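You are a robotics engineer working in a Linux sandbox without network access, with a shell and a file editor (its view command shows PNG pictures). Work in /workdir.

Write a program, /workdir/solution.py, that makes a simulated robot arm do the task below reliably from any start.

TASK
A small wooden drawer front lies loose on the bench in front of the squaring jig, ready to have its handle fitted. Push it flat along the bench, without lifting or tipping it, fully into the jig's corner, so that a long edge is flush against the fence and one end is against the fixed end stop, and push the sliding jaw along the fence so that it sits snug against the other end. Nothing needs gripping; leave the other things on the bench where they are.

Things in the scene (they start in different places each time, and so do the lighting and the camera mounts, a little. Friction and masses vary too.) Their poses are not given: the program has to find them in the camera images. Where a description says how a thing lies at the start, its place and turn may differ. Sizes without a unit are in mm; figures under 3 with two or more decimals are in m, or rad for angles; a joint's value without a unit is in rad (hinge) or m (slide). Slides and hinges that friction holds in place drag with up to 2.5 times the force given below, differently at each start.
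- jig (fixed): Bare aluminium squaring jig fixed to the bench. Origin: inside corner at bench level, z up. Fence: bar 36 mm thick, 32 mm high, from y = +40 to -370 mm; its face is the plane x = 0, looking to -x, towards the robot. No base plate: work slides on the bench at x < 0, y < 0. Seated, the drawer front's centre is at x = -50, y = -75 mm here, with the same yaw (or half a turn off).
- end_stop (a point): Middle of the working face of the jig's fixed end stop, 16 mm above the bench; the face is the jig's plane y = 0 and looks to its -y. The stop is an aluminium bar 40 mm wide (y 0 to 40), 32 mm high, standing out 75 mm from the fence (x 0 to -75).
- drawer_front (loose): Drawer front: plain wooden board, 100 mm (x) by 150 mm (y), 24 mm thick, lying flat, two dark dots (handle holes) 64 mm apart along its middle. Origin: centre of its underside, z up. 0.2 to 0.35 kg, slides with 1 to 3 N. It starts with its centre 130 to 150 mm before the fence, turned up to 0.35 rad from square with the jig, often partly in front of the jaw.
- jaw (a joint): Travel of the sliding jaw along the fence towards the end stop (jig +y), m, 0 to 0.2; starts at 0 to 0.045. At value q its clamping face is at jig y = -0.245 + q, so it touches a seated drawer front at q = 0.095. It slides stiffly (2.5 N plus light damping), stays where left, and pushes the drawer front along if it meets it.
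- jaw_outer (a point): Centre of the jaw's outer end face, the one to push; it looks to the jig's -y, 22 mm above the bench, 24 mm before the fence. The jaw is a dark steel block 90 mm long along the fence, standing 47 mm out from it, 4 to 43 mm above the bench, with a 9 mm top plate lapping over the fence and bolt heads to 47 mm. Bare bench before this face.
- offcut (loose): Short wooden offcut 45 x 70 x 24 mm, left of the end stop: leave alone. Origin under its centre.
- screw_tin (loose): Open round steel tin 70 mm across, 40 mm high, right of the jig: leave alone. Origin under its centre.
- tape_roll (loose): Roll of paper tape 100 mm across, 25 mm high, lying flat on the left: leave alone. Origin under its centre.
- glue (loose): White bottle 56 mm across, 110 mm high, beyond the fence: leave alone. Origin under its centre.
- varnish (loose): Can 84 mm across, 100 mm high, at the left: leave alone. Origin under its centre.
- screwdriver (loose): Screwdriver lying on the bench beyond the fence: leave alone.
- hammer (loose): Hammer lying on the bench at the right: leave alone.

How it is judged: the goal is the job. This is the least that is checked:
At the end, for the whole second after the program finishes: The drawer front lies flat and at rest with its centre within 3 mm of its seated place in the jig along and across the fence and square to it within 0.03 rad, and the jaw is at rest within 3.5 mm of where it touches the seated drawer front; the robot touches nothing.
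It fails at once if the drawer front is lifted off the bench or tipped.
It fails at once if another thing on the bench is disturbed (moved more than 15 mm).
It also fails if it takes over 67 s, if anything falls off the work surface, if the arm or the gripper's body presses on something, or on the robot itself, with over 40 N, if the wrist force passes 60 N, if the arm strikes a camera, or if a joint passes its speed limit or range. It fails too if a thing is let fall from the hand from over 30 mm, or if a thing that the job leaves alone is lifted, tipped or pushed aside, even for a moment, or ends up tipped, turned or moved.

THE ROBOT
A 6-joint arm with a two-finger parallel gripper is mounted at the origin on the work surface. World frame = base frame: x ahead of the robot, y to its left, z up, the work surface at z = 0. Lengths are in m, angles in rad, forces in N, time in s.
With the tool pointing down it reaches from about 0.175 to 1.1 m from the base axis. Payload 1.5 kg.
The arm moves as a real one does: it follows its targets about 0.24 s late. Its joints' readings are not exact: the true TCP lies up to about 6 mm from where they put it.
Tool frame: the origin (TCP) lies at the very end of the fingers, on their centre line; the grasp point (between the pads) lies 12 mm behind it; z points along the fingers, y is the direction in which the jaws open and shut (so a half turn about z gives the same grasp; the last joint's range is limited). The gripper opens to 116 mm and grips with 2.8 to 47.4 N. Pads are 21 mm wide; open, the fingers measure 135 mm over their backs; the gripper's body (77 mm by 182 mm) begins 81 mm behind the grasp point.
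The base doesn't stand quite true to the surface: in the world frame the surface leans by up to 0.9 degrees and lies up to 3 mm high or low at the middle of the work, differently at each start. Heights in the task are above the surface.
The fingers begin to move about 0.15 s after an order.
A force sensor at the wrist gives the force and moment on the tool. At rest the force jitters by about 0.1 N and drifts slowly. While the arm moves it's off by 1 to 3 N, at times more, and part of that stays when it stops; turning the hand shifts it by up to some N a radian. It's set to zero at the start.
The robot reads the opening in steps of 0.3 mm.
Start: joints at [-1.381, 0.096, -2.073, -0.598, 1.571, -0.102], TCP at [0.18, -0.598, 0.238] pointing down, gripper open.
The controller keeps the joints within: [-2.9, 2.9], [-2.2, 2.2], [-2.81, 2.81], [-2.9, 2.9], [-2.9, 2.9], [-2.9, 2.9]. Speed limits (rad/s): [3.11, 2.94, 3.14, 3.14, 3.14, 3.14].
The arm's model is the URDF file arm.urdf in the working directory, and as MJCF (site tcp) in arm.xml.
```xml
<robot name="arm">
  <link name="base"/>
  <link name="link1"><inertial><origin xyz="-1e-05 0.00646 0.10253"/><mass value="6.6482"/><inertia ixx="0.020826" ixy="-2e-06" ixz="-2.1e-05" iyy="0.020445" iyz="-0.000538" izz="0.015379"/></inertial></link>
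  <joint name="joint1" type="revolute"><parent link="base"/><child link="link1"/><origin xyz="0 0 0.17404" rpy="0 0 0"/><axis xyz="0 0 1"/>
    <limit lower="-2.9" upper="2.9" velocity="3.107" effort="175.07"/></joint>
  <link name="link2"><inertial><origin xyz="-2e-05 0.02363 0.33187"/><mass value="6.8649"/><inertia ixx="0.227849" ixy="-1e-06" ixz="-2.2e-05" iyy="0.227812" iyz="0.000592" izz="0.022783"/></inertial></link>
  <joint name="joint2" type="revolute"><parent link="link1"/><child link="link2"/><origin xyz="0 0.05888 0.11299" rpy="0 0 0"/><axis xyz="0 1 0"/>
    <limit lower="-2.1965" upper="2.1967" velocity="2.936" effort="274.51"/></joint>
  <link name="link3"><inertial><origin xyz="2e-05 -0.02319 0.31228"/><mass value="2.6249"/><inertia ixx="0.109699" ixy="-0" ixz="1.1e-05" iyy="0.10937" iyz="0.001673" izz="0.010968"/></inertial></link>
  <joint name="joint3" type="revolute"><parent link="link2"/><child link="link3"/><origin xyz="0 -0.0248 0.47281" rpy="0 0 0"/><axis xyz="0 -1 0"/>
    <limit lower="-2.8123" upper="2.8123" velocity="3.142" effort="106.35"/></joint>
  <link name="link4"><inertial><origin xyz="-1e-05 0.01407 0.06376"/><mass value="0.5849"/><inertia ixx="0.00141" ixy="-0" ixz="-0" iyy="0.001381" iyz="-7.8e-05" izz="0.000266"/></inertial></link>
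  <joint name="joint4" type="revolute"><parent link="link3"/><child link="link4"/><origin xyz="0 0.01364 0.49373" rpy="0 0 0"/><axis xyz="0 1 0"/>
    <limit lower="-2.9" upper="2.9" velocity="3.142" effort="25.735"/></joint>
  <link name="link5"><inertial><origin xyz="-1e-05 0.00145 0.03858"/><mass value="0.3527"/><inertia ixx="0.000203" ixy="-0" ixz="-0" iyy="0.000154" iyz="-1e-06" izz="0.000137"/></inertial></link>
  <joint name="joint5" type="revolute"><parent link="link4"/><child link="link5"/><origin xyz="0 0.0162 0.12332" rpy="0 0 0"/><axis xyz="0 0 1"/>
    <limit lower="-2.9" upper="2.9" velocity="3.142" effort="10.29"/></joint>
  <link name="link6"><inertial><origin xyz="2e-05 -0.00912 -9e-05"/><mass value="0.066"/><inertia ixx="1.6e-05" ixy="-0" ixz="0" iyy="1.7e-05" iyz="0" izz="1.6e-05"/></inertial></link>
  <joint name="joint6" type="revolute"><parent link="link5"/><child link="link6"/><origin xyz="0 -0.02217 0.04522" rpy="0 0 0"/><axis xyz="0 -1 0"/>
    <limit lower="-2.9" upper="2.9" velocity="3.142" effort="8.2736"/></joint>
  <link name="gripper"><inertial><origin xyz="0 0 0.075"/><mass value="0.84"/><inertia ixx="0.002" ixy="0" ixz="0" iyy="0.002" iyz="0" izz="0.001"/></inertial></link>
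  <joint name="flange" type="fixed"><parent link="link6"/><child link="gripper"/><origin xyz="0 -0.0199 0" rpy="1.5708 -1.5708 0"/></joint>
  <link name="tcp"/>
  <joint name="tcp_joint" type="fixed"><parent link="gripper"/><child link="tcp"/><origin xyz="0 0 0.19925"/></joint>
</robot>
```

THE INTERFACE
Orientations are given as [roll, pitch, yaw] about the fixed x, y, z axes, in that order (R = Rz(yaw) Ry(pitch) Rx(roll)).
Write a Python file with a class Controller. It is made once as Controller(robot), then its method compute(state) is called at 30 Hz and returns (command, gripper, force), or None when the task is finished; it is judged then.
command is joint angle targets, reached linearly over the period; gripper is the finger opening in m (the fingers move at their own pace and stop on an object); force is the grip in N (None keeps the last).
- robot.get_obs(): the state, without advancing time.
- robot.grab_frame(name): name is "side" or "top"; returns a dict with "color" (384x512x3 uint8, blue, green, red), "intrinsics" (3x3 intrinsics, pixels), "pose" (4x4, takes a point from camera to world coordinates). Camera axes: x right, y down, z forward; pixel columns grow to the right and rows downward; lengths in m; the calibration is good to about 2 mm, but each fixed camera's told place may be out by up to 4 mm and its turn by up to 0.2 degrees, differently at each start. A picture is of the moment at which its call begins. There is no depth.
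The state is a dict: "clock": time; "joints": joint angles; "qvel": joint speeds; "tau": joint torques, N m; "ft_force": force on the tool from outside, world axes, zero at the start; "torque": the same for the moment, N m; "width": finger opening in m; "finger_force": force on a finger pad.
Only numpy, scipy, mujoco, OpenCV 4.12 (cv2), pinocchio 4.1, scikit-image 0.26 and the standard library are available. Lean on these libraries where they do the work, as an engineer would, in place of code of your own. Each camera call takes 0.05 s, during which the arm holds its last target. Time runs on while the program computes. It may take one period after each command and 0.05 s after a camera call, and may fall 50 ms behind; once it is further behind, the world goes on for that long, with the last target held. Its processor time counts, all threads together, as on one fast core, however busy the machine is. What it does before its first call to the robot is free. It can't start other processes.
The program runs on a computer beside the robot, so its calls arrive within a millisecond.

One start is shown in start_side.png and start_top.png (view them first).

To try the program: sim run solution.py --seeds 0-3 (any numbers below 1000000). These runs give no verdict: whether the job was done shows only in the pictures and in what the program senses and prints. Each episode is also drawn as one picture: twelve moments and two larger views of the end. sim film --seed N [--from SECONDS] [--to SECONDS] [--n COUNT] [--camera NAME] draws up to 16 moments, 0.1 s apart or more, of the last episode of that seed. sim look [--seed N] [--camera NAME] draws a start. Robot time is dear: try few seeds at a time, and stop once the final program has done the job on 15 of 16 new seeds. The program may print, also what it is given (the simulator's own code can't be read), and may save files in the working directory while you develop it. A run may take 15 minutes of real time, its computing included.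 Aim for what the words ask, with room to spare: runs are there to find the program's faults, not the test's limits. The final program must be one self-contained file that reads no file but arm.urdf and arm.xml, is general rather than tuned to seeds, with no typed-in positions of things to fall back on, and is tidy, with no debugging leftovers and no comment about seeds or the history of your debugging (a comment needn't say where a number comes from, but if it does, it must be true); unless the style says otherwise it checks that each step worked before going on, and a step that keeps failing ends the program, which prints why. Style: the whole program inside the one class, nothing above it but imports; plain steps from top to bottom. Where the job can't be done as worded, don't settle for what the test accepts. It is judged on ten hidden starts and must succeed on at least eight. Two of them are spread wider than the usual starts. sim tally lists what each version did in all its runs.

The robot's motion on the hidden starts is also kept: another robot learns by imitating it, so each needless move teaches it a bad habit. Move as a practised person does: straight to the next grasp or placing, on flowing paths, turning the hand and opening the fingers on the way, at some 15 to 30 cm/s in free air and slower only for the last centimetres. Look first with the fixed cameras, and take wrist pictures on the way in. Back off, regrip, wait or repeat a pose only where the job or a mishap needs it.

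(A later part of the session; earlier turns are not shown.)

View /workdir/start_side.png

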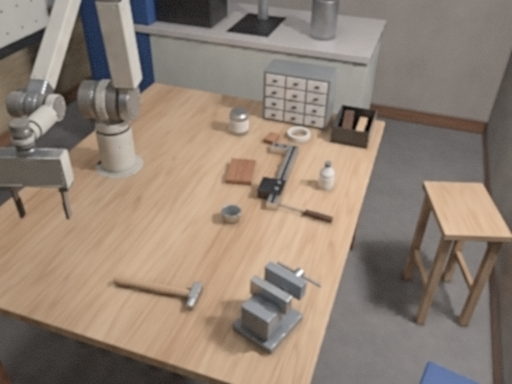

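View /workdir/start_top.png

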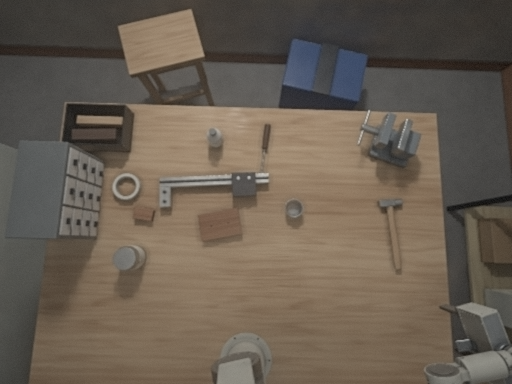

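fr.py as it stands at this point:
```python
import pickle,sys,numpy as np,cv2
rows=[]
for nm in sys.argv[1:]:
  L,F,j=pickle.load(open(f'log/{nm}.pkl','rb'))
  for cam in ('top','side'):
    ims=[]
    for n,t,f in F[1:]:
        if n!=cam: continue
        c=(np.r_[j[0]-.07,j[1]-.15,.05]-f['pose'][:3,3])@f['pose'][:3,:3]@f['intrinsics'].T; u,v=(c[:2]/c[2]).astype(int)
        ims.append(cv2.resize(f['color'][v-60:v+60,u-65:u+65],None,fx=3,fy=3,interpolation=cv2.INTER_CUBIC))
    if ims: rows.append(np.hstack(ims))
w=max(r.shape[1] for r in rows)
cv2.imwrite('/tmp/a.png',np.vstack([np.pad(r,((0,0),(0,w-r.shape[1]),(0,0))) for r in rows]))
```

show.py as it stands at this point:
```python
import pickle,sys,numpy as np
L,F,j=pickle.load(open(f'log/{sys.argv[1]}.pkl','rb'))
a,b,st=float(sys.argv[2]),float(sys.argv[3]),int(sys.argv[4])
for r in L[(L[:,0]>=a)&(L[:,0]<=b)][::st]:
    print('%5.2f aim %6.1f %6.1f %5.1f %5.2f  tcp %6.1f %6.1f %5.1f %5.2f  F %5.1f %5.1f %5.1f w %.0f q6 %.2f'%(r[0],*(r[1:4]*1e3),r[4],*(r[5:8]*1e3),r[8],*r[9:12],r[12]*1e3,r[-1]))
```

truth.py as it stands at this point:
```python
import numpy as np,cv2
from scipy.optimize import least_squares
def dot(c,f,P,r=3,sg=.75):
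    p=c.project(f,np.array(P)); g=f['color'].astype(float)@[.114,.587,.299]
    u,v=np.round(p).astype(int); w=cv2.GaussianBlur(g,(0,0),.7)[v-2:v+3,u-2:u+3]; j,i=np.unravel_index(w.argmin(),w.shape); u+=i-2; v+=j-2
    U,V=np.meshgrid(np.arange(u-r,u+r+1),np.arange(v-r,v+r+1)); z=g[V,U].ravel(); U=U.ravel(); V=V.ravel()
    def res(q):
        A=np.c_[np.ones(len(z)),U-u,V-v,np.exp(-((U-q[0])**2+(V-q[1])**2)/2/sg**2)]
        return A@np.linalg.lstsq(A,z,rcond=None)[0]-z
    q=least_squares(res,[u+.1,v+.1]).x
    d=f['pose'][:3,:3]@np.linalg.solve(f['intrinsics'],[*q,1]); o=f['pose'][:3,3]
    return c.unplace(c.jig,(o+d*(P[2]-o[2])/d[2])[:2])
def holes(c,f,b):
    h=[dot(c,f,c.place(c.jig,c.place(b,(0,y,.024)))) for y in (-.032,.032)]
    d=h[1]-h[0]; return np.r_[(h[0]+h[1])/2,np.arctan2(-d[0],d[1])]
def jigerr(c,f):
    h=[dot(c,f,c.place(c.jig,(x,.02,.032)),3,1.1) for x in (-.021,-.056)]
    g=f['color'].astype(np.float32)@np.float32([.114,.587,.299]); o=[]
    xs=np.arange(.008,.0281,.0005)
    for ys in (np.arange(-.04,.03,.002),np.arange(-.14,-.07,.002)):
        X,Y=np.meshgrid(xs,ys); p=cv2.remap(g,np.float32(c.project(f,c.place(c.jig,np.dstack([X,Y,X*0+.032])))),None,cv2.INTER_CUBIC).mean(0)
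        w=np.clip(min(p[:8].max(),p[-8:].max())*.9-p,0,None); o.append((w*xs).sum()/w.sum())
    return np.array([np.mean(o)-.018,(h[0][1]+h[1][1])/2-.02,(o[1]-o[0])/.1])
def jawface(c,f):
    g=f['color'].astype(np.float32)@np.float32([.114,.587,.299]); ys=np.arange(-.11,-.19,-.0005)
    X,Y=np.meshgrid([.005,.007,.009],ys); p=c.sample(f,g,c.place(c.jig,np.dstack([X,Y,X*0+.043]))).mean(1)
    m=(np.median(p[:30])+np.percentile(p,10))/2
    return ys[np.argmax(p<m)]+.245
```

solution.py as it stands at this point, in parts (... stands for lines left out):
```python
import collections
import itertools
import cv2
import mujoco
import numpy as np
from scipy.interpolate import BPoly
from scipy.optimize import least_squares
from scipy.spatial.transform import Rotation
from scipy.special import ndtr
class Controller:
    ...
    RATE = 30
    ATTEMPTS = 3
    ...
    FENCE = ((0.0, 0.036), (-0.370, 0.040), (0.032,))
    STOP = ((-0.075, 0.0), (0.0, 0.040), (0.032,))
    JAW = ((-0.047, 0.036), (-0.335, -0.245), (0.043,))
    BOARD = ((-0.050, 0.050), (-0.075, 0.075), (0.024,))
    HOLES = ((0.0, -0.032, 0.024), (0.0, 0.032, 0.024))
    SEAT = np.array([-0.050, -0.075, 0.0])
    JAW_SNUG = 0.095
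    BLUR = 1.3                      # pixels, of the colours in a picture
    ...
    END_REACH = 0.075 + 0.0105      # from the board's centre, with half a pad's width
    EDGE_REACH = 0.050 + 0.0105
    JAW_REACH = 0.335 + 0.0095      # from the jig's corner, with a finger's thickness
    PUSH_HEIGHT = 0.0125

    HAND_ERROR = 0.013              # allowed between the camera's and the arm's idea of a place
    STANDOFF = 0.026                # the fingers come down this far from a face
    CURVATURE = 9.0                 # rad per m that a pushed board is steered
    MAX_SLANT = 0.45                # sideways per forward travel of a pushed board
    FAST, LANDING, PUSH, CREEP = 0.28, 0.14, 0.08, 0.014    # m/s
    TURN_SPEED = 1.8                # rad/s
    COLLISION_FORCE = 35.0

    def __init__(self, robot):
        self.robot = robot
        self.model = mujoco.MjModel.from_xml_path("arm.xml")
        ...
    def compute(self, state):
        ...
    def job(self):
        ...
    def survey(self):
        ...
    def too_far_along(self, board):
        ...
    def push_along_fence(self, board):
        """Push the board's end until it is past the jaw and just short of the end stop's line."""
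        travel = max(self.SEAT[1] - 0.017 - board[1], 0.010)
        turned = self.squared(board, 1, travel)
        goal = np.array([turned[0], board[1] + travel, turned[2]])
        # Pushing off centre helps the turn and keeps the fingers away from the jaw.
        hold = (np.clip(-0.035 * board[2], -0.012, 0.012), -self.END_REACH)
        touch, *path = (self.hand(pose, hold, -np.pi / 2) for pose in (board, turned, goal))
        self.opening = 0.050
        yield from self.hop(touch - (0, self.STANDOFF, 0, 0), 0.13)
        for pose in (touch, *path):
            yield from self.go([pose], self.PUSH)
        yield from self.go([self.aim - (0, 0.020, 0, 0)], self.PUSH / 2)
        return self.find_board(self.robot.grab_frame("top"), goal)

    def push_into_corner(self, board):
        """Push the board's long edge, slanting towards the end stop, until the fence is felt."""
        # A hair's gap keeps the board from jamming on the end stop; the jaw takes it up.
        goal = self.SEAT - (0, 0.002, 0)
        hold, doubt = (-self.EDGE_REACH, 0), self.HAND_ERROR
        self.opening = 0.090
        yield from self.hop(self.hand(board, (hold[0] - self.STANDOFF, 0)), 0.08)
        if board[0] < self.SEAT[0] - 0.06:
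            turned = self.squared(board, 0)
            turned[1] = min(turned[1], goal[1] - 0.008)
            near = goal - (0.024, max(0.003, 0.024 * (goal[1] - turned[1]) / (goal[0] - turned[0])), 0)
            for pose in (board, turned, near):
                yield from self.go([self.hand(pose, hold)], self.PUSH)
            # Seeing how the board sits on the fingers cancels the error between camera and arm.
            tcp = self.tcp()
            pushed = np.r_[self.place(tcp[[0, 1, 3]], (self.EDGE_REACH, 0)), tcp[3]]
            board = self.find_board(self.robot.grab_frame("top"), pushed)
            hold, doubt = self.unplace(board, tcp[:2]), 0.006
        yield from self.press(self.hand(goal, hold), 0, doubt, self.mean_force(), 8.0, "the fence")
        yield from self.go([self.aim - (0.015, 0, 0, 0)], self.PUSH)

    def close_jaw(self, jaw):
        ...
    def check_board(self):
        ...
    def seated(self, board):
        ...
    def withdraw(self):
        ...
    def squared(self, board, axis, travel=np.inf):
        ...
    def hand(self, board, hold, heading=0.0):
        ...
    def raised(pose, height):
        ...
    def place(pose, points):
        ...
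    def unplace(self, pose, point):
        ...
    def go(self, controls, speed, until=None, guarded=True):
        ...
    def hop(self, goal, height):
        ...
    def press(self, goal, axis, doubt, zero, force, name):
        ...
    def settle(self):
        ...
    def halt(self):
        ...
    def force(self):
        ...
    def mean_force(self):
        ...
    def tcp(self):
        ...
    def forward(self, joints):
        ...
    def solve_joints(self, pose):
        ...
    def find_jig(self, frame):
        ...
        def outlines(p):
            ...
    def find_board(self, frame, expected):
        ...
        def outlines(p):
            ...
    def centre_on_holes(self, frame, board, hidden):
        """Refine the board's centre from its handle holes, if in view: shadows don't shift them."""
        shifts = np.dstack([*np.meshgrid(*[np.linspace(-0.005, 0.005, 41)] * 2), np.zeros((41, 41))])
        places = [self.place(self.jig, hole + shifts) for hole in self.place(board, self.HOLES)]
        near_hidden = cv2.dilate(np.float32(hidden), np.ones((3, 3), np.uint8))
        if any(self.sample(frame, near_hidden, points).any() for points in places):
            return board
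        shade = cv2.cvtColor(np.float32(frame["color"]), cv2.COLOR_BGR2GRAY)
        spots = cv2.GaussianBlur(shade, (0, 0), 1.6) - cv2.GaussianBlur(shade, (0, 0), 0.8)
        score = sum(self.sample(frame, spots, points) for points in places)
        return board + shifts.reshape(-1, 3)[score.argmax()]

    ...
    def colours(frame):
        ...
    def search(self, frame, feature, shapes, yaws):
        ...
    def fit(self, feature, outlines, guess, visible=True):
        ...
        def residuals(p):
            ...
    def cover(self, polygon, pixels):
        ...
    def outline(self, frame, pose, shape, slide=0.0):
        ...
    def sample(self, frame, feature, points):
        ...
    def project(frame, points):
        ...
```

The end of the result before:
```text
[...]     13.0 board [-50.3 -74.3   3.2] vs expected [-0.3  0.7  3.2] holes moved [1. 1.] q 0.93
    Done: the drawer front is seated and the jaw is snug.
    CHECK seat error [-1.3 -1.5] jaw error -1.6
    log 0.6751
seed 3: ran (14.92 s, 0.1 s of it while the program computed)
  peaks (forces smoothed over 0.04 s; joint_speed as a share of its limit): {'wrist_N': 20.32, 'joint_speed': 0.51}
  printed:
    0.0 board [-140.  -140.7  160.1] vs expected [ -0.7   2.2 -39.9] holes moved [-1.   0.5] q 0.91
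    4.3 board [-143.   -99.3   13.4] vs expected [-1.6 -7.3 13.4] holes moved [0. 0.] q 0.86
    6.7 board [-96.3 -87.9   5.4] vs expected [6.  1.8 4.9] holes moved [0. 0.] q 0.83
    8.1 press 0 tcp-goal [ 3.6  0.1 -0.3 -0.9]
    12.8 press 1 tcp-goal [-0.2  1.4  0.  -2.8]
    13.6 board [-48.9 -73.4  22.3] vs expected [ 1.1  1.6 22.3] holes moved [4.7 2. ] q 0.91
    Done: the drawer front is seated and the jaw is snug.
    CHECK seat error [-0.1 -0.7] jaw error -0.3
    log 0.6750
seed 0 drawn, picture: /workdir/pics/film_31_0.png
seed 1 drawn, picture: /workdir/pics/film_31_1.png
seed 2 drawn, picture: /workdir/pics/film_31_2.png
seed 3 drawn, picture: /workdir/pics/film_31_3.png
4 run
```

```bash
cd /workdir; python fr.py 0.6246 0.6828 0.6751 0.6750; python show.py 0.6828 2.4 13 2
```

View /tmp/a.png

```text
 2.41 aim -135.9 -232.9  42.5 -1.35  tcp -193.1 -300.8 107.4 -1.34  F   0.4  -0.9   1.1 w 50 q6 0.84
 2.48 aim -135.9 -232.9  32.5 -1.35  tcp -182.4 -287.6 100.1 -1.34  F   0.0  -0.0  -0.5 w 50 q6 0.87
 2.54 aim -135.9 -232.9  22.5 -1.35  tcp -172.1 -274.7  92.0 -1.34  F  -0.4   0.9   0.5 w 50 q6 0.90
 2.61 aim -135.9 -232.9  12.5 -1.35  tcp -162.4 -262.5  82.7 -1.34  F  -0.0   0.8   2.3 w 50 q6 0.93
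 2.67 aim -135.9 -227.7  12.5 -1.35  tcp -154.1 -251.9  71.8 -1.34  F   1.1   0.3   2.1 w 50 q6 0.96
 2.74 aim -135.9 -222.5  12.5 -1.35  tcp -147.9 -243.6  59.9 -1.34  F  -0.3   0.1   2.6 w 50 q6 0.98
 2.81 aim -135.9 -217.3  12.5 -1.35  tcp -144.1 -237.9  47.8 -1.34  F  -0.1   0.3   1.1 w 50 q6 0.99
 2.88 aim -135.9 -212.1  12.5 -1.35  tcp -142.2 -234.2  36.6 -1.34  F  -0.1   1.2  -0.6 w 50 q6 1.00
 2.94 aim -135.9 -206.9  12.5 -1.35  tcp -141.6 -231.2  27.4 -1.34  F  -0.6  -0.5   0.2 w 50 q6 1.01
 3.01 aim -139.6 -202.9  12.5 -1.38  tcp -141.0 -228.2  21.0 -1.35  F  -1.0   0.1  -0.8 w 50 q6 1.01
 3.08 aim -143.2 -198.8  12.5 -1.42  tcp -139.9 -224.8  17.3 -1.35  F  -0.1  -0.4  -0.8 w 50 q6 1.02
 3.14 aim -146.9 -194.8  12.5 -1.46  tcp -138.4 -221.0  15.7 -1.35  F   0.0  -0.0   0.0 w 50 q6 1.03
 3.21 aim -150.5 -190.8  12.5 -1.50  tcp -137.0 -216.8  15.1 -1.35  F   0.8  -0.2  -1.6 w 50 q6 1.04
 3.27 aim -154.2 -186.7  12.5 -1.53  tcp -135.4 -212.8  15.5 -1.36  F   0.3  -0.7  -1.3 w 50 q6 1.06
 3.34 aim -157.8 -182.7  12.5 -1.57  tcp -134.2 -209.0  16.0 -1.38  F  -0.6  -0.9  -0.9 w 50 q6 1.08
 3.41 aim -157.8 -177.5  12.5 -1.57  tcp -135.4 -204.9  15.3 -1.40  F   1.2  -1.5   1.6 w 50 q6 1.11
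 3.48 aim -157.8 -180.2  12.5 -1.57  tcp -138.8 -200.5  13.9 -1.43  F   0.5  -0.8   0.9 w 50 q6 1.15
 3.54 aim -157.8 -182.8  12.5 -1.57  tcp -142.7 -196.1  13.0 -1.46  F  -1.5  -1.1  -0.2 w 50 q6 1.18
 3.61 aim -157.8 -185.5  12.5 -1.57  tcp -146.1 -192.0  12.9 -1.50  F   0.3  -0.9  -0.4 w 50 q6 1.22
 3.67 aim -157.8 -188.2  12.5 -1.57  tcp -149.0 -188.1  12.9 -1.52  F  -0.5  -0.7   0.2 w 50 q6 1.25
 3.74 aim -157.8 -190.8  12.5 -1.57  tcp -151.0 -185.1  13.0 -1.54  F   0.8  -0.4   0.9 w 50 q6 1.28
 3.81 aim -157.8 -193.5  12.5 -1.57  tcp -152.6 -183.6  12.9 -1.55  F   0.6  -0.3   0.4 w 50 q6 1.29
 3.88 aim -157.8 -196.2  12.5 -1.57  tcp -154.1 -183.2  12.7 -1.56  F   0.1  -0.2  -0.4 w 50 q6 1.30
 3.94 aim -158.3 -196.8  21.9 -1.56  tcp -155.1 -182.9  12.6 -1.56  F   0.1  -0.1  -0.4 w 50 q6 1.30
 4.06 aim -162.7 -190.9  39.1 -1.47  tcp -156.3 -185.2  12.4 -1.57  F   0.2   0.7  -0.0 w 50 q6 1.30
 4.12 aim -168.6 -183.1  49.4 -1.35  tcp -156.7 -187.7  12.5 -1.57  F  -0.1   0.0  -0.1 w 50 q6 1.30
 4.19 aim -174.4 -175.3  55.9 -1.22  tcp -156.8 -190.3  13.2 -1.57  F  -0.5  -0.3  -0.7 w 53 q6 1.29
 4.26 aim -180.2 -167.5  60.4 -1.10  tcp -156.5 -192.5  15.7 -1.56  F   0.5  -1.2  -0.3 w 60 q6 1.28
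 4.33 aim -186.1 -159.7  63.6 -0.98  tcp -158.4 -193.0  20.4 -1.53  F   0.6  -0.6  -0.7 w 68 q6 1.25
 4.39 aim -191.9 -151.9  65.8 -0.86  tcp -160.8 -192.2  28.4 -1.48  F   0.0  -0.4   1.9 w 77 q6 1.20
 4.46 aim -197.7 -144.1  67.2 -0.74  tcp -163.9 -190.0  38.2 -1.41  F   0.1  -0.2   0.3 w 85 q6 1.13
 4.53 aim -203.6 -136.3  67.7 -0.61  tcp -167.7 -185.3  47.3 -1.32  F   2.9   0.4   1.2 w 89 q6 1.05
 4.59 aim -209.4 -128.5  67.4 -0.49  tcp -172.5 -178.8  54.6 -1.21  F   0.6  -1.3   1.9 w 90 q6 0.95
 4.66 aim -215.2 -120.7  66.2 -0.37  tcp -177.8 -171.5  60.0 -1.10  F   2.1  -1.0   0.1 w 90 q6 0.85
 4.72 aim -221.1 -112.9  63.9 -0.25  tcp -183.5 -163.9  63.7 -0.98  F   1.0  -0.4   1.6 w 90 q6 0.75
 4.79 aim -226.9 -105.1  59.8 -0.12  tcp -189.3 -156.1  66.2 -0.87  F  -0.9  -0.5   0.8 w 90 q6 0.64
 4.86 aim -232.7  -97.3  51.4 -0.00  tcp -195.1 -148.3  67.7 -0.74  F   0.9   1.4   0.6 w 90 q6 0.53
 4.92 aim -234.4  -95.1  37.5  0.03  tcp -201.3 -140.3  67.9 -0.62  F  -0.3   0.6  -1.0 w 90 q6 0.42
 4.99 aim -234.4  -95.1  27.5  0.03  tcp -208.2 -132.2  66.7 -0.50  F  -0.7  -0.3   1.6 w 90 q6 0.32
 5.06 aim -234.4  -95.1  17.5  0.03  tcp -214.2 -124.4  64.9 -0.38  F  -2.1   0.6   0.2 w 90 q6 0.21
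 5.12 aim -231.8  -95.0  12.5  0.03  tcp -218.9 -117.0  62.6 -0.27  F   0.9  -0.4   1.1 w 90 q6 0.11
 5.19 aim -226.6  -94.8  12.5  0.03  tcp -222.5 -110.6  58.5 -0.17  F   0.4   0.5   2.3 w 90 q6 0.02
 5.26 aim -221.4  -94.7  12.5  0.03  tcp -225.8 -105.6  51.2 -0.09  F  -0.1   2.5  -2.4 w 90 q6 -0.04
 5.33 aim -216.2  -94.5  12.5  0.03  tcp -228.4 -102.4  42.0 -0.05  F  -1.5   0.6   0.7 w 90 q6 -0.08
 5.39 aim -211.0  -94.3  12.5  0.03  tcp -230.0 -100.5  32.7 -0.02  F  -0.7   0.4  -1.5 w 90 q6 -0.11
 5.46 aim -206.6  -93.3  12.5  0.02  tcp -231.8  -99.2  24.5  0.00  F   0.3   0.6  -0.3 w 90 q6 -0.12
 5.53 aim -202.3  -91.9  12.5  0.00  tcp -233.2  -98.1  18.1  0.01  F   0.0   0.7   0.1 w 90 q6 -0.13
 5.59 aim -197.1  -91.0  12.5  0.00  tcp -230.3  -97.2  15.0  0.02  F  -0.0   1.4  -0.8 w 90 q6 -0.14
 5.66 aim -191.9  -90.2  12.5  0.00  tcp -224.1  -96.5  14.1  0.02  F   0.6   0.6  -0.7 w 90 q6 -0.14
 5.72 aim -186.6  -89.3  12.5  0.00  tcp -216.8  -95.8  14.4  0.02  F  -0.0   1.0  -0.8 w 90 q6 -0.13
 5.79 aim -181.4  -88.5  12.5  0.00  tcp -209.9  -94.9  15.0  0.02  F   0.3   1.1  -0.6 w 90 q6 -0.13
 5.86 aim -176.2  -87.6  12.5  0.00  tcp -204.7  -93.8  14.9  0.01  F  -0.6   0.2   1.2 w 90 q6 -0.12
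 5.92 aim -171.0  -86.8  12.5  0.00  tcp -200.5  -92.5  14.2  0.01  F  -1.8   1.1   0.4 w 90 q6 -0.11
 5.99 aim -165.8  -86.0  12.5  0.00  tcp -196.1  -91.4  13.7  0.01  F  -2.2  -0.3   1.3 w 90 q6 -0.10
 6.06 aim -160.6  -85.1  12.5  0.00  tcp -191.2  -90.4  13.3  0.00  F  -0.6  -0.1   2.3 w 90 q6 -0.10
 6.12 aim -155.4  -84.3  12.5  0.00  tcp -186.1  -89.4  13.1  0.00  F  -0.9   1.1   1.2 w 90 q6 -0.09
 6.19 aim -150.1  -83.4  12.5  0.00  tcp -181.0  -88.6  12.9  0.00  F  -1.2   1.6   1.4 w 90 q6 -0.09
 6.26 aim -144.9  -82.6  12.5  0.00  tcp -175.8  -87.7  12.8  0.00  F  -0.8   1.2   2.2 w 90 q6 -0.09
 6.33 aim -139.7  -81.7  12.5  0.00  tcp -170.7  -86.9  12.7  0.00  F  -1.7   0.4   0.5 w 90 q6 -0.08
 6.39 aim -134.5  -80.9  12.5  0.00  tcp -165.6  -86.0  12.6  0.00  F  -1.3   1.2   1.0 w 90 q6 -0.08
 6.51 aim -129.2  -80.8  12.5  0.00  tcp -156.6  -84.6  12.5  0.00  F  -0.3   0.1   0.1 w 90 q6 -0.08
 6.58 aim -123.9  -80.7  12.5  0.00  tcp -151.8  -83.7  12.5  0.00  F  -0.9   1.2  -0.1 w 90 q6 -0.08
 6.64 aim -118.6  -80.7  12.5  0.00  tcp -147.8  -83.0  12.4  0.00  F  -0.7   0.2  -0.3 w 90 q6 -0.07
 6.71 aim -115.5  -80.6  12.5  0.00  tcp -143.9  -82.4  12.3  0.00  F  -1.9  -1.0   1.2 w 90 q6 -0.07
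 6.78 aim -114.6  -80.6  12.5  0.00  tcp -139.4  -81.8  12.3  0.00  F  -1.3   0.9  -1.2 w 90 q6 -0.07
 6.84 aim -113.6  -80.6  12.5  0.00  tcp -134.5  -81.3  12.3  0.00  F  -0.6   1.6  -2.1 w 90 q6 -0.07
 6.91 aim -112.7  -80.6  12.5  0.00  tcp -129.2  -81.0  12.4  0.00  F  -1.2   0.7  -1.3 w 90 q6 -0.07
 6.97 aim -111.7  -80.6  12.5  0.00  tcp -124.2  -80.9  12.5  0.00  F  -0.8   1.3  -0.3 w 90 q6 -0.07
 7.04 aim -110.8  -80.6  12.5  0.00  tcp -120.2  -80.8  12.6  0.00  F   0.3   1.0  -0.8 w 90 q6 -0.07
 7.11 aim -109.8  -80.6  12.5  0.00  tcp -117.3  -80.7  12.6  0.00  F  -0.5   1.5  -0.3 w 90 q6 -0.07
 7.17 aim -108.9  -80.6  12.5  0.00  tcp -115.6  -80.7  12.6  0.00  F  -1.1   1.0  -0.3 w 90 q6 -0.06
 7.24 aim -108.0  -80.6  12.5  0.00  tcp -114.3  -80.6  12.5 -0.00  F  -0.8   0.3  -0.1 w 90 q6 -0.06
 7.31 aim -107.0  -80.6  12.5  0.00  tcp -113.2  -80.6  12.5 -0.00  F  -1.1   0.3   0.3 w 90 q6 -0.06
 7.38 aim -106.1  -80.6  12.5  0.00  tcp -112.1  -80.6  12.5 -0.00  F  -1.1   0.5   0.2 w 90 q6 -0.06
 7.44 aim -105.1  -80.6  12.5  0.00  tcp -111.1  -80.6  12.5 -0.00  F  -0.8   0.8   0.2 w 90 q6 -0.06
 7.51 aim -104.2  -80.6  12.5  0.00  tcp -110.1  -80.6  12.5 -0.00  F  -0.9   0.3   0.0 w 90 q6 -0.06
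 7.58 aim -103.3  -80.6  12.5  0.00  tcp -109.1  -80.6  12.4 -0.00  F  -3.0   1.5   1.0 w 90 q6 -0.06
 7.64 aim -113.9  -80.5  12.3 -0.00  tcp -108.9  -80.5  12.2 -0.00  F -14.0   2.6  15.1 w 90 q6 -0.06
 7.71 aim -118.9  -80.5  12.3 -0.00  tcp -108.7  -80.4  12.1 -0.00  F -17.6   2.3  19.9 w 90 q6 -0.06
 7.78 aim -123.9  -80.5  12.3 -0.00  tcp -108.7  -80.4  12.1 -0.00  F -17.0   1.9  19.4 w 90 q6 -0.06
 7.84 aim -123.1  -82.9  31.0 -0.00  tcp -108.7  -80.4  12.1 -0.00  F -17.0   2.0  19.4 w 90 q6 -0.06
 7.91 aim -120.6  -90.2  48.1 -0.00  tcp -108.7  -80.4  12.1 -0.00  F -16.4   1.9  19.3 w 90 q6 -0.06
 7.97 aim -116.7 -101.4  62.8 -0.00  tcp -109.6  -80.3  11.7 -0.00  F   0.9   0.7   0.6 w 89 q6 -0.06
 8.04 aim -111.9 -115.2  74.6 -0.00  tcp -112.3  -80.1  11.8 -0.00  F  -0.2   1.1  -1.2 w 84 q6 -0.06
 8.11 aim -106.6 -130.7  84.0 -0.00  tcp -115.3  -79.9  15.6  0.00  F   0.2   1.3  -0.3 w 76 q6 -0.06
 8.18 aim -100.9 -147.1  91.3 -0.00  tcp -118.2  -80.9  23.2  0.00  F  -0.4   1.1  -0.6 w 67 q6 -0.07
 8.24 aim  -95.0 -164.1  97.0 -0.00  tcp -118.7  -84.7  34.1  0.01  F  -0.6   2.3  -1.3 w 59 q6 -0.08
 8.31 aim  -89.0 -181.5 101.1 -0.00  tcp -118.3  -91.7  46.0  0.01  F  -1.4   2.6   1.0 w 50 q6 -0.09
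 8.38 aim  -82.9 -199.1 104.0 -0.00  tcp -117.3 -101.4  57.0  0.01  F  -0.3   1.1   2.3 w 41 q6 -0.11
 8.44 aim  -76.8 -216.9 105.6 -0.00  tcp -113.4 -113.6  67.7  0.01  F  -0.5   1.1  -0.5 w 33 q6 -0.13
 8.51 aim  -70.6 -234.7 106.1 -0.00  tcp -108.0 -127.8  77.3  0.01  F   0.5   1.0  -0.2 w 24 q6 -0.15
 8.57 aim  -64.4 -252.5 105.4 -0.00  tcp -102.0 -143.2  85.1  0.01  F   1.5   1.8  -0.5 w 15 q6 -0.18
 8.64 aim  -58.3 -270.2 103.4 -0.00  tcp  -96.1 -159.4  91.2  0.01  F  -0.6   1.3   0.4 w 6 q6 -0.20
 8.71 aim  -52.2 -287.8 100.0 -0.00  tcp  -90.0 -176.3  96.6  0.01  F   0.2   0.4  -0.9 w 2 q6 -0.23
 8.78 aim  -46.3 -304.9  94.8 -0.00  tcp  -83.3 -193.6 101.9  0.01  F   0.9   0.4   0.5 w 1 q6 -0.25
 8.84 aim  -40.7 -321.2  87.2 -0.00  tcp  -76.6 -211.2 105.0  0.01  F   0.9  -1.0   0.8 w 1 q6 -0.28
 8.91 aim  -35.7 -335.6  76.1 -0.00  tcp  -70.4 -228.7 105.9  0.01  F  -1.8   0.2  -1.5 w 1 q6 -0.30
 8.97 aim  -32.4 -345.0  60.3 -0.00  tcp  -64.2 -246.3 105.2  0.01  F  -0.7  -0.6  -0.3 w 1 q6 -0.33
 9.04 aim  -32.0 -346.3  46.0  0.00  tcp  -58.0 -263.8 103.1  0.01  F   0.9  -0.1  -0.6 w 1 q6 -0.35
 9.11 aim  -32.0 -346.3  36.0  0.00  tcp  -51.9 -280.9  99.4  0.00  F  -0.0  -0.1   0.7 w 1 q6 -0.37
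 9.18 aim  -32.0 -346.3  26.0  0.00  tcp  -46.8 -296.9  93.1  0.00  F   1.0   1.0   0.7 w 1 q6 -0.39
 9.24 aim  -32.0 -343.5  21.0  0.00  tcp  -42.5 -311.1  84.2  0.00  F   1.5   0.4   1.4 w 1 q6 -0.41
 9.36 aim  -32.0 -338.1  21.0  0.00  tcp  -36.4 -329.2  64.8  0.00  F   0.2  -1.1   0.1 w 1 q6 -0.43
 9.43 aim  -32.0 -332.7  21.0  0.00  tcp  -35.4 -334.4  54.0  0.00  F   0.1   0.9  -0.4 w 1 q6 -0.43
 9.49 aim  -32.0 -327.3  21.0  0.00  tcp  -34.6 -337.3  45.0  0.00  F  -0.1   0.9  -1.4 w 1 q6 -0.44
 9.56 aim  -32.0 -321.9  21.0  0.00  tcp  -33.8 -338.8  37.2  0.00  F   0.7   1.4   0.3 w 1 q6 -0.44
 9.62 aim  -32.0 -316.5  21.0  0.00  tcp  -33.4 -339.0  30.7  0.00  F   0.1  -0.1   0.4 w 1 q6 -0.44
 9.69 aim  -32.0 -311.1  21.0  0.00  tcp  -33.4 -339.0  26.4  0.00  F   0.9   0.7  -0.1 w 1 q6 -0.44
 9.76 aim  -32.0 -305.7  21.0  0.00  tcp  -32.4 -338.2  24.8 -0.00  F   0.2   0.2   0.3 w 1 q6 -0.43
 9.82 aim  -32.0 -300.3  21.0  0.00  tcp  -30.4 -335.5  25.2 -0.00  F   0.7   0.6   0.6 w 1 q6 -0.42
 9.89 aim  -32.0 -294.9  21.0  0.00  tcp  -28.7 -331.0  25.3 -0.00  F   0.5  -0.1   0.4 w 1 q6 -0.42
 9.96 aim  -32.0 -289.5  21.0  0.00  tcp  -28.8 -325.4  24.2 -0.00  F   0.2  -5.9   4.2 w 1 q6 -0.41
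10.03 aim  -32.0 -284.1  21.0  0.00  tcp  -28.7 -320.2  23.3 -0.00  F   1.4  -5.4   6.9 w 1 q6 -0.40
10.09 aim  -32.0 -278.7  21.0  0.00  tcp  -29.0 -314.5  22.1 -0.00  F   2.8  -5.3   5.9 w 1 q6 -0.40
10.16 aim  -32.0 -273.3  21.0  0.00  tcp  -29.2 -309.0  21.4 -0.00  F   1.2  -5.3   7.0 w 1 q6 -0.39
10.22 aim  -32.0 -267.9  21.0  0.00  tcp  -29.2 -303.5  21.3 -0.00  F   1.8  -5.6   7.0 w 1 q6 -0.38
10.29 aim  -32.0 -262.5  21.0  0.00  tcp  -29.2 -298.1  21.3 -0.00  F   2.8  -6.3   6.5 w 1 q6 -0.37
10.36 aim  -32.0 -261.6  21.0  0.00  tcp  -29.2 -292.7  21.3 -0.00  F   2.4  -5.6   6.5 w 1 q6 -0.37
10.43 aim  -32.0 -260.6  21.0  0.00  tcp  -29.2 -287.3  21.3 -0.00  F   1.4  -5.6   6.5 w 1 q6 -0.36
10.49 aim  -32.0 -259.7  21.0  0.00  tcp  -29.1 -281.9  21.3 -0.00  F   2.5  -5.7   6.0 w 1 q6 -0.35
10.56 aim  -32.0 -258.7  21.0  0.00  tcp  -29.1 -276.7  21.3 -0.00  F   1.4  -5.9   5.1 w 1 q6 -0.35
10.62 aim  -32.0 -257.8  21.0  0.00  tcp  -29.1 -272.1  21.3 -0.00  F   3.1  -5.3   4.9 w 1 q6 -0.34
10.69 aim  -32.0 -256.9  21.0  0.00  tcp  -29.1 -268.5  21.3 -0.00  F   1.8  -5.5   5.9 w 1 q6 -0.33
10.76 aim  -32.0 -255.9  21.0  0.00  tcp  -29.1 -266.0  21.3 -0.00  F   1.6  -4.4   5.5 w 1 q6 -0.33
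10.82 aim  -32.0 -255.0  21.0  0.00  tcp  -29.1 -264.2  21.3 -0.00  F   1.5  -4.2   6.3 w 1 q6 -0.33
10.89 aim  -32.0 -254.1  21.0  0.00  tcp  -29.1 -262.8  21.3 -0.00  F   2.0  -4.7   5.9 w 1 q6 -0.33
10.96 aim  -32.0 -253.1  21.0  0.00  tcp  -29.1 -261.6  21.3 -0.00  F   2.0  -4.7   6.7 w 1 q6 -0.32
11.03 aim  -32.0 -252.2  21.0  0.00  tcp  -29.1 -260.6  21.3 -0.00  F   1.6  -5.0   6.1 w 1 q6 -0.32
11.09 aim  -32.0 -251.2  21.0  0.00  tcp  -29.1 -259.6  21.3 -0.00  F   1.8  -5.1   6.2 w 1 q6 -0.32
11.16 aim  -32.0 -250.3  21.0  0.00  tcp  -29.1 -258.6  21.3 -0.00  F   2.1  -5.0   5.5 w 1 q6 -0.32
11.22 aim  -32.0 -249.4  21.0  0.00  tcp  -29.1 -258.1  21.3 -0.00  F   3.5  -9.6   3.6 w 1 q6 -0.32
11.29 aim  -32.0 -248.4  21.0  0.00  tcp  -29.1 -258.1  21.4 -0.00  F   4.5 -12.4   1.5 w 1 q6 -0.32
11.36 aim  -29.1 -267.6  22.2 -0.00  tcp  -29.1 -258.1  21.4 -0.00  F   5.3 -14.9   0.2 w 1 q6 -0.32
11.43 aim  -29.1 -285.1  29.6 -0.00  tcp  -29.1 -258.1  21.5 -0.00  F   6.5 -17.8  -2.1 w 0 q6 -0.31
11.49 aim  -29.1 -297.4  44.1 -0.00  tcp  -29.1 -258.1  21.5 -0.00  F   6.5 -18.0  -2.2 w 0 q6 -0.31
11.56 aim  -29.1 -304.1  62.0 -0.00  tcp  -29.1 -258.1  21.5 -0.00  F   6.6 -17.7  -2.1 w 0 q6 -0.31
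11.62 aim  -29.1 -307.3  80.9 -0.00  tcp  -29.1 -258.2  21.4 -0.00  F   5.4  -4.7  -0.2 w 1 q6 -0.32
11.69 aim  -29.1 -308.1 100.0 -0.00  tcp  -31.5 -260.4  20.3  0.00  F  -0.5   1.6  -1.6 w 1 q6 -0.33
11.76 aim  -29.1 -308.1 100.0 -0.00  tcp  -33.8 -267.5  22.5  0.00  F   0.8   0.7  -0.9 w 1 q6 -0.34
11.82 aim  -29.1 -308.1 100.0 -0.00  tcp  -33.4 -278.0  31.3  0.00  F   0.8   1.6  -0.4 w 1 q6 -0.35
11.89 aim  -29.1 -308.1 100.0 -0.00  tcp  -31.8 -288.0  44.9 -0.00  F  -0.7   1.8   1.6 w 1 q6 -0.36
11.96 aim  -29.1 -308.1 100.0 -0.00  tcp  -30.5 -295.5  60.2 -0.00  F   1.8  -0.7   1.1 w 1 q6 -0.37
12.03 aim  -29.1 -308.1 100.0 -0.00  tcp  -29.5 -300.3  74.6 -0.00  F   2.2  -0.5   0.8 w 1 q6 -0.38
12.09 aim  -29.1 -308.1 100.0 -0.00  tcp  -28.8 -303.0  85.5 -0.00  F   1.5   0.8  -0.8 w 1 q6 -0.38
12.16 aim  -29.1 -308.1 100.0 -0.00  tcp  -28.7 -304.6  92.1 -0.00  F   0.5   0.9   0.1 w 1 q6 -0.38
```

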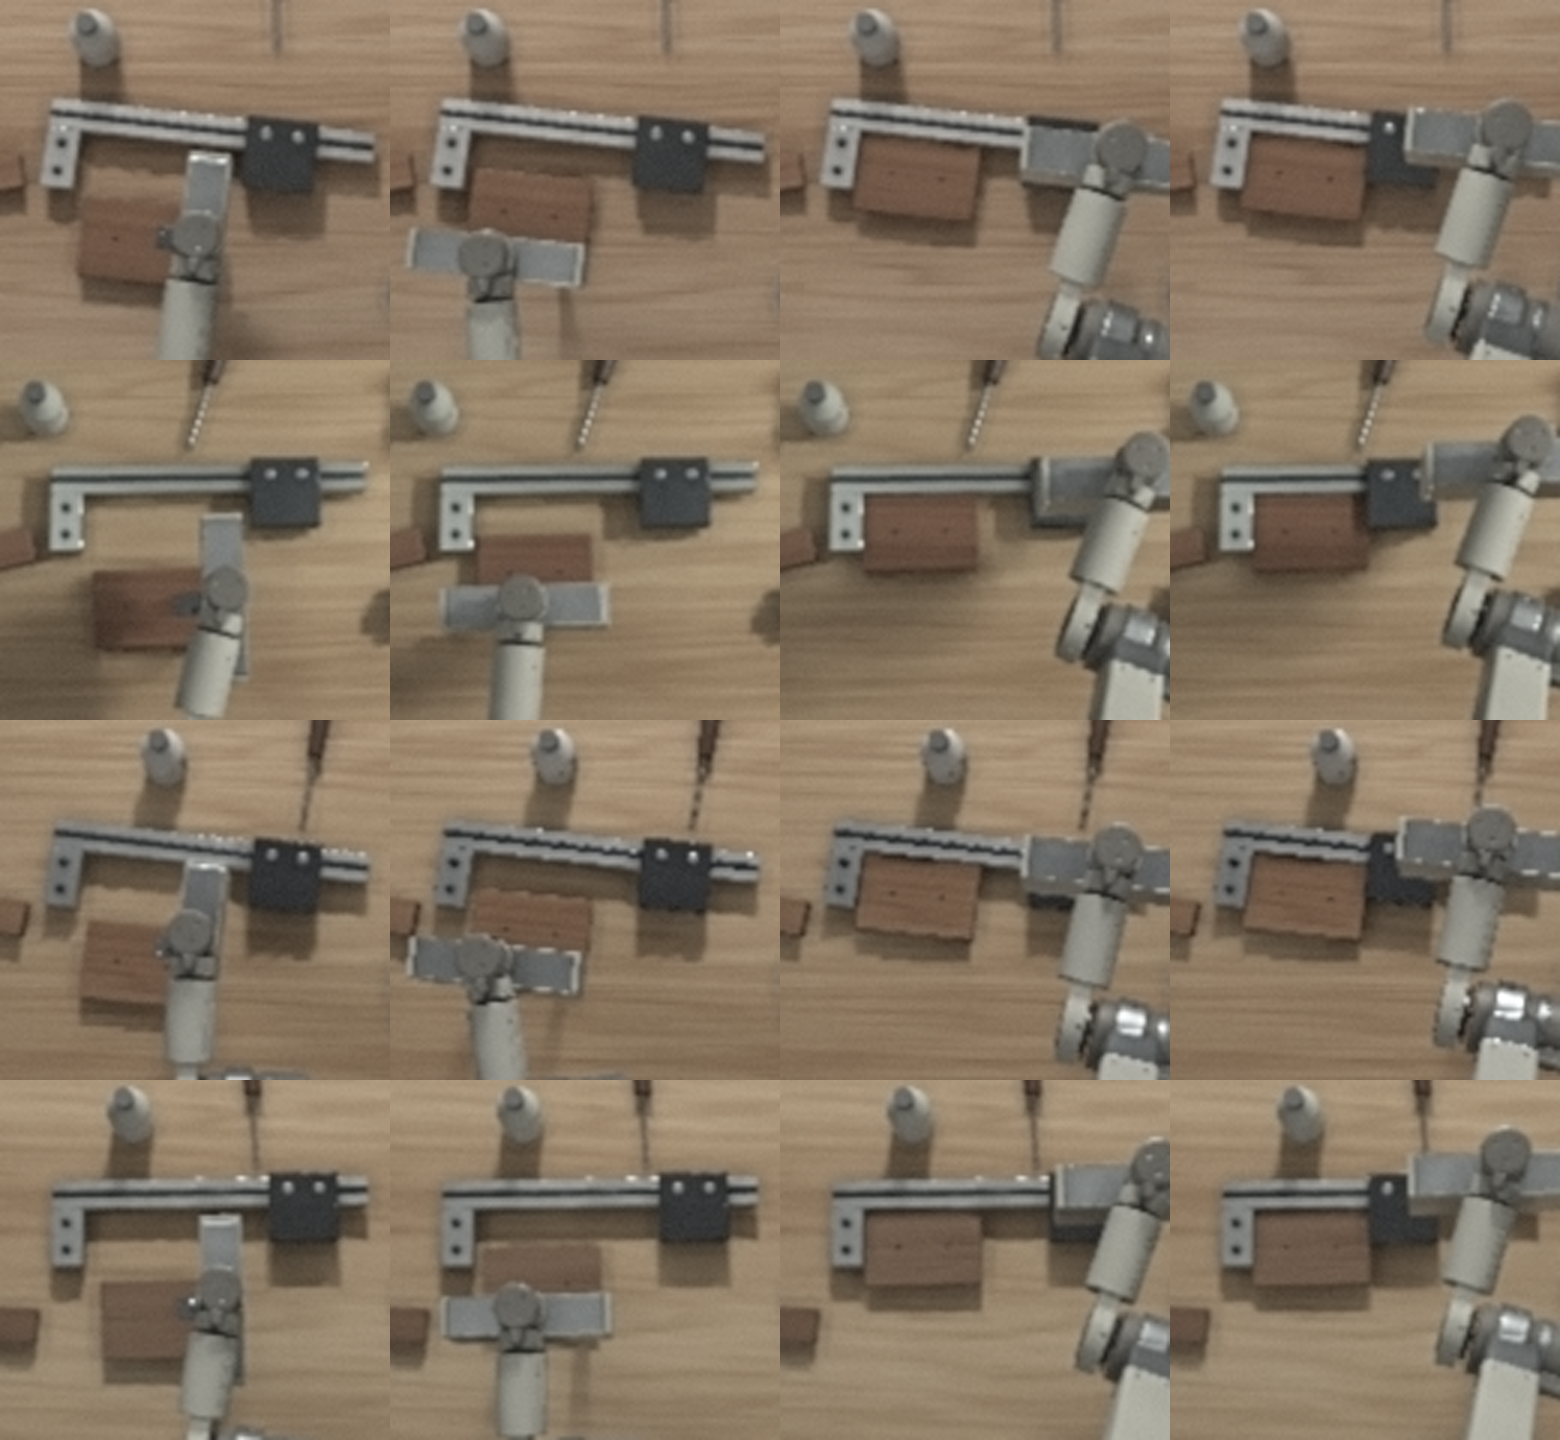

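```bash
cd /workdir; python - <<'E'
s=open('solution.py').read()
s=s.replace("0.08, 0.014 ","0.08, 0.012 ").replace("self.mean_force(), 8.0","self.mean_force(), 7.0").replace("self.SEAT[1] - 0.017","self.SEAT[1] - 0.014")
s=s.replace("np.linspace(-0.005, 0.005, 41)","np.linspace(-0.007, 0.007, 41)")
open('solution.py','w').write(s)
t=open('truth.py').read()
a=t.index('def jawface')
t=t[:a]+'''def jawface(c,f):
    g=f['color'].astype(np.float32)@np.float32([.114,.587,.299]); ys=np.arange(-.11,-.19,-.0005)
    X,Y=np.meshgrid([-.035,-.03,-.025,-.02,-.015],ys); P=c.place(c.jig,np.dstack([X,Y,X*0+.043]))
    p=c.sample(f,c.colours(f)[0],P).mean(1); i=np.argmax(p>(np.median(p[:30])+np.percentile(p,85))/2)
    return ys[i]+.245
'''
open('truth.py','w').write(t)
E
sh mkdev.sh
cat solution.py > probe.py; cat >> probe.py <<'E'
Base=Controller
class Controller(Base):
    def job(s):
        s.joints, s.opening = np.array(s.state["joints"]), 0.09
        b,j=s.survey()
        yield from s.hop(s.raised(s.hand(b,(-.1,0)),.016),.13)
        for _ in range(12): yield
        z=s.mean_force()
        yield from s.go([s.raised(s.aim,-.015)],.015,until=lambda:s.force()[2]-z[2]>4)
        print('bench at %.1f'%(s.aim[2]*1e3), s.jig.round(2))
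E
sim run probe.py --seeds 30-37 | grep -E "bench|stopped"; sim run dev.py --seeds 4-9 | grep -v drawn
```

```text
    bench at -6.2 [0.57 0.24 0.05]
    bench at -4.4 [0.69 0.05 0.  ]
    bench at -2.4 [ 0.59  0.27 -0.03]
    bench at -1.9 [ 0.66  0.23 -0.05]
seed 34: stopped at 5.28 s: the program stopped with an error, or used up its computing time (5.28 s, 0.07 s of it while the program computed)
    bench at -0.4 [ 0.62  0.14 -0.09]
    bench at 1.6 [ 0.6   0.15 -0.01]
    bench at -3.4 [0.59 0.19 0.03]
seed 4: ran (13.92 s)
  peaks (forces smoothed over 0.04 s; joint_speed as a share of its limit): {'wrist_N': 18.33, 'joint_speed': 0.49}
  printed:
    0.0 board [-141.9 -109.4  254.9] vs expected [ -1.1  -0.8 -45.1] holes moved [-2.1 -0.4] q 0.94
    3.8 board [-140.5  -91.8  114.4] vs expected [ 4.7 -2.8 43.3] holes moved [0. 0.] q 0.87
    6.2 board [-101.8  -85.5  -22.2] vs expected [ -0.1   1.  -24. ] holes moved [-3.9 -0.4] q 0.78
    7.4 press 0 tcp-goal [ 0.3  0.4 -0.2 -0.2]
    11.8 press 1 tcp-goal [-0.2 -0.1 -0.  -2.2]
    12.6 board [-49.9 -73.8   7.9] vs expected [0.1 1.2 7.9] holes moved [1.8 0. ] q 0.93
    Done: the drawer front is seated and the jaw is snug.
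    CHECK seat error [-0.2 -0. ] jaw error -3.8
    log 0.6549
seed 5: ran (14.65 s)
  peaks (forces smoothed over 0.04 s; joint_speed as a share of its limit): {'wrist_N': 17.75, 'joint_speed': 0.48}
  printed:
    0.0 board [-140.4 -148.8 -324.4] vs expected [  0.4   2.1 -24.4] holes moved [1.8 0.3] q 0.95
    4.1 board [-135.8  -91.6  -14.4] vs expected [ -1.3  -2.6 -14.4] holes moved [0. 0.] q 0.84
    6.4 board [-99.8 -86.6   0.6] vs expected [ 2.6 -0.6 -1. ] holes moved [-2.8  0.7] q 0.83
    7.8 press 0 tcp-goal [ 2.   0.1 -0.5 -0.8]
    12.5 press 1 tcp-goal [ 2.1 -2.4 -0.2 -2.4]
    13.3 board [-48.3 -74.9   1.2] vs expected [1.7 0.1 1.2] holes moved [3.5 1. ] q 0.94
    Done: the drawer front is seated and the jaw is snug.
    CHECK seat error [-0.5 -0.3] jaw error -1.9
    log 0.6196
seed 6: ran (13.97 s, 0.05 s of it while the program computed)
  peaks (forces smoothed over 0.04 s; joint_speed as a share of its limit): {'wrist_N': 19.9, 'joint_speed': 0.48}
  printed:
    0.0 board [-137.2 -122.3  134.5] vs expected [-3.8 -2.3 34.5] holes moved [-2.1 -0.4] q 0.90
    4.1 board [-134.   -92.    23.6] vs expected [ 4.3 -3.  23.6] holes moved [0. 0.] q 0.78
    6.3 board [-100.8  -87.3  -78.7] vs expected [  1.5  -0.6 -79.2] holes moved [-7.  -1.4] q 0.78
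    7.6 press 0 tcp-goal [ 0.8 -0.  -0.3 -0.5]
    11.8 press 1 tcp-goal [ 4.2 -0.8  1.8 -2.2]
    12.6 board [-50.5 -74.6  -1.9] vs expected [-0.5  0.4 -1.9] holes moved [2.5 1.4] q 0.88
    Done: the drawer front is seated and the jaw is snug.
    CHECK seat error [-1. -1.] jaw error -4.3
    log 0.5866
seed 7: ran (15.13 s, 0.05 s of it while the program computed)
  peaks (forces smoothed over 0.04 s; joint_speed as a share of its limit): {'wrist_N': 20.14, 'joint_speed': 0.47}
  printed:
    0.0 board [-132.1 -189.   211. ] vs expected [ 0.2  1.6 11. ] holes moved [-1.4  1. ] q 0.94
    4.7 board [-137.9  -94.6   15.7] vs expected [-3.3 -5.6 15.7] holes moved [0. 0.] q 0.89
    7.0 board [-102.2  -87.2    2.8] vs expected [ 0.2 -0.3  0.6] holes moved [-1.8 -0.7] q 0.88
    8.3 press 0 tcp-goal [ 0.   0.3 -0.4 -1.4]
    12.9 press 1 tcp-goal [ 3.2 -0.6 -0.3 -2.4]
    13.8 board [-50.4 -74.1  -5.3] vs expected [-0.4  0.9 -5.3] holes moved [2.1 1. ] q 0.92
    Done: the drawer front is seated and the jaw is snug.
    CHECK seat error [-1.  -0.5] jaw error -4.3
    log 0.5684
seed 8: ran (15.02 s, 0.07 s of it while the program computed)
  peaks (forces smoothed over 0.04 s; joint_speed as a share of its limit): {'wrist_N': 18.62, 'joint_speed': 0.5}
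  printed:
    0.0 board [-144.5 -155.9  -23.1] vs expected [ 0.4  0.6 76.9] holes moved [0.  0.3] q 0.92
    4.2 board [-145.1  -93.2    8.6] vs expected [-0.6 -4.2  8.6] holes moved [0. 0.] q 0.77
    6.6 board [-96.9 -86.2 -10.7] vs expected [  5.8  -0.2 -14.6] holes moved [0. 0.] q 0.78
    8.1 press 0 tcp-goal [ 3.5  0.1 -0.4 -0.7]
    12.8 press 1 tcp-goal [ 1.9 -0.8 -0.5 -3. ]
    13.7 board [-49.2 -74.9 -19.1] vs expected [  0.8   0.1 -19.1] holes moved [5.9 3.2] q 0.87
    Done: the drawer front is seated and the jaw is snug.
    CHECK seat error [ 0.3 -0.5] jaw error -4.6
    log 0.6860
seed 9: ran (14.1 s, 0.05 s of it while the program computed)
  peaks (forces smoothed over 0.04 s; joint_speed as a share of its limit): {'wrist_N': 19.05, 'joint_speed': 0.48}
  printed:
    0.0 board [-141.3 -126.4 -292. ] vs expected [-0.6 -2.5  8. ] holes moved [-2.8 -0.3] q 0.87
    4.0 board [-135.1  -89.7  -16.2] vs expected [  1.4  -0.7 -16.2] holes moved [0. 0.] q 0.67
    6.3 board [-95.  -84.6 -17.5] vs expected [  6.9   0.2 -18.1] holes moved [-5.6  0. ] q 0.73
    7.4 press 0 tcp-goal [-0.   0.3 -0.3  0.1]
    11.9 press 1 tcp-goal [ 1.6 -3.1 -1.3 -2.8]
    12.8 board [-49.7 -73.4  -3.7] vs expected [ 0.3  1.6 -3.7] holes moved [3.5 1.4] q 0.86
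    Done: the drawer front is seated and the jaw is snug.
    CHECK seat error [-0.7  0.8] jaw error -2.9
    log 0.6548
6 run
```

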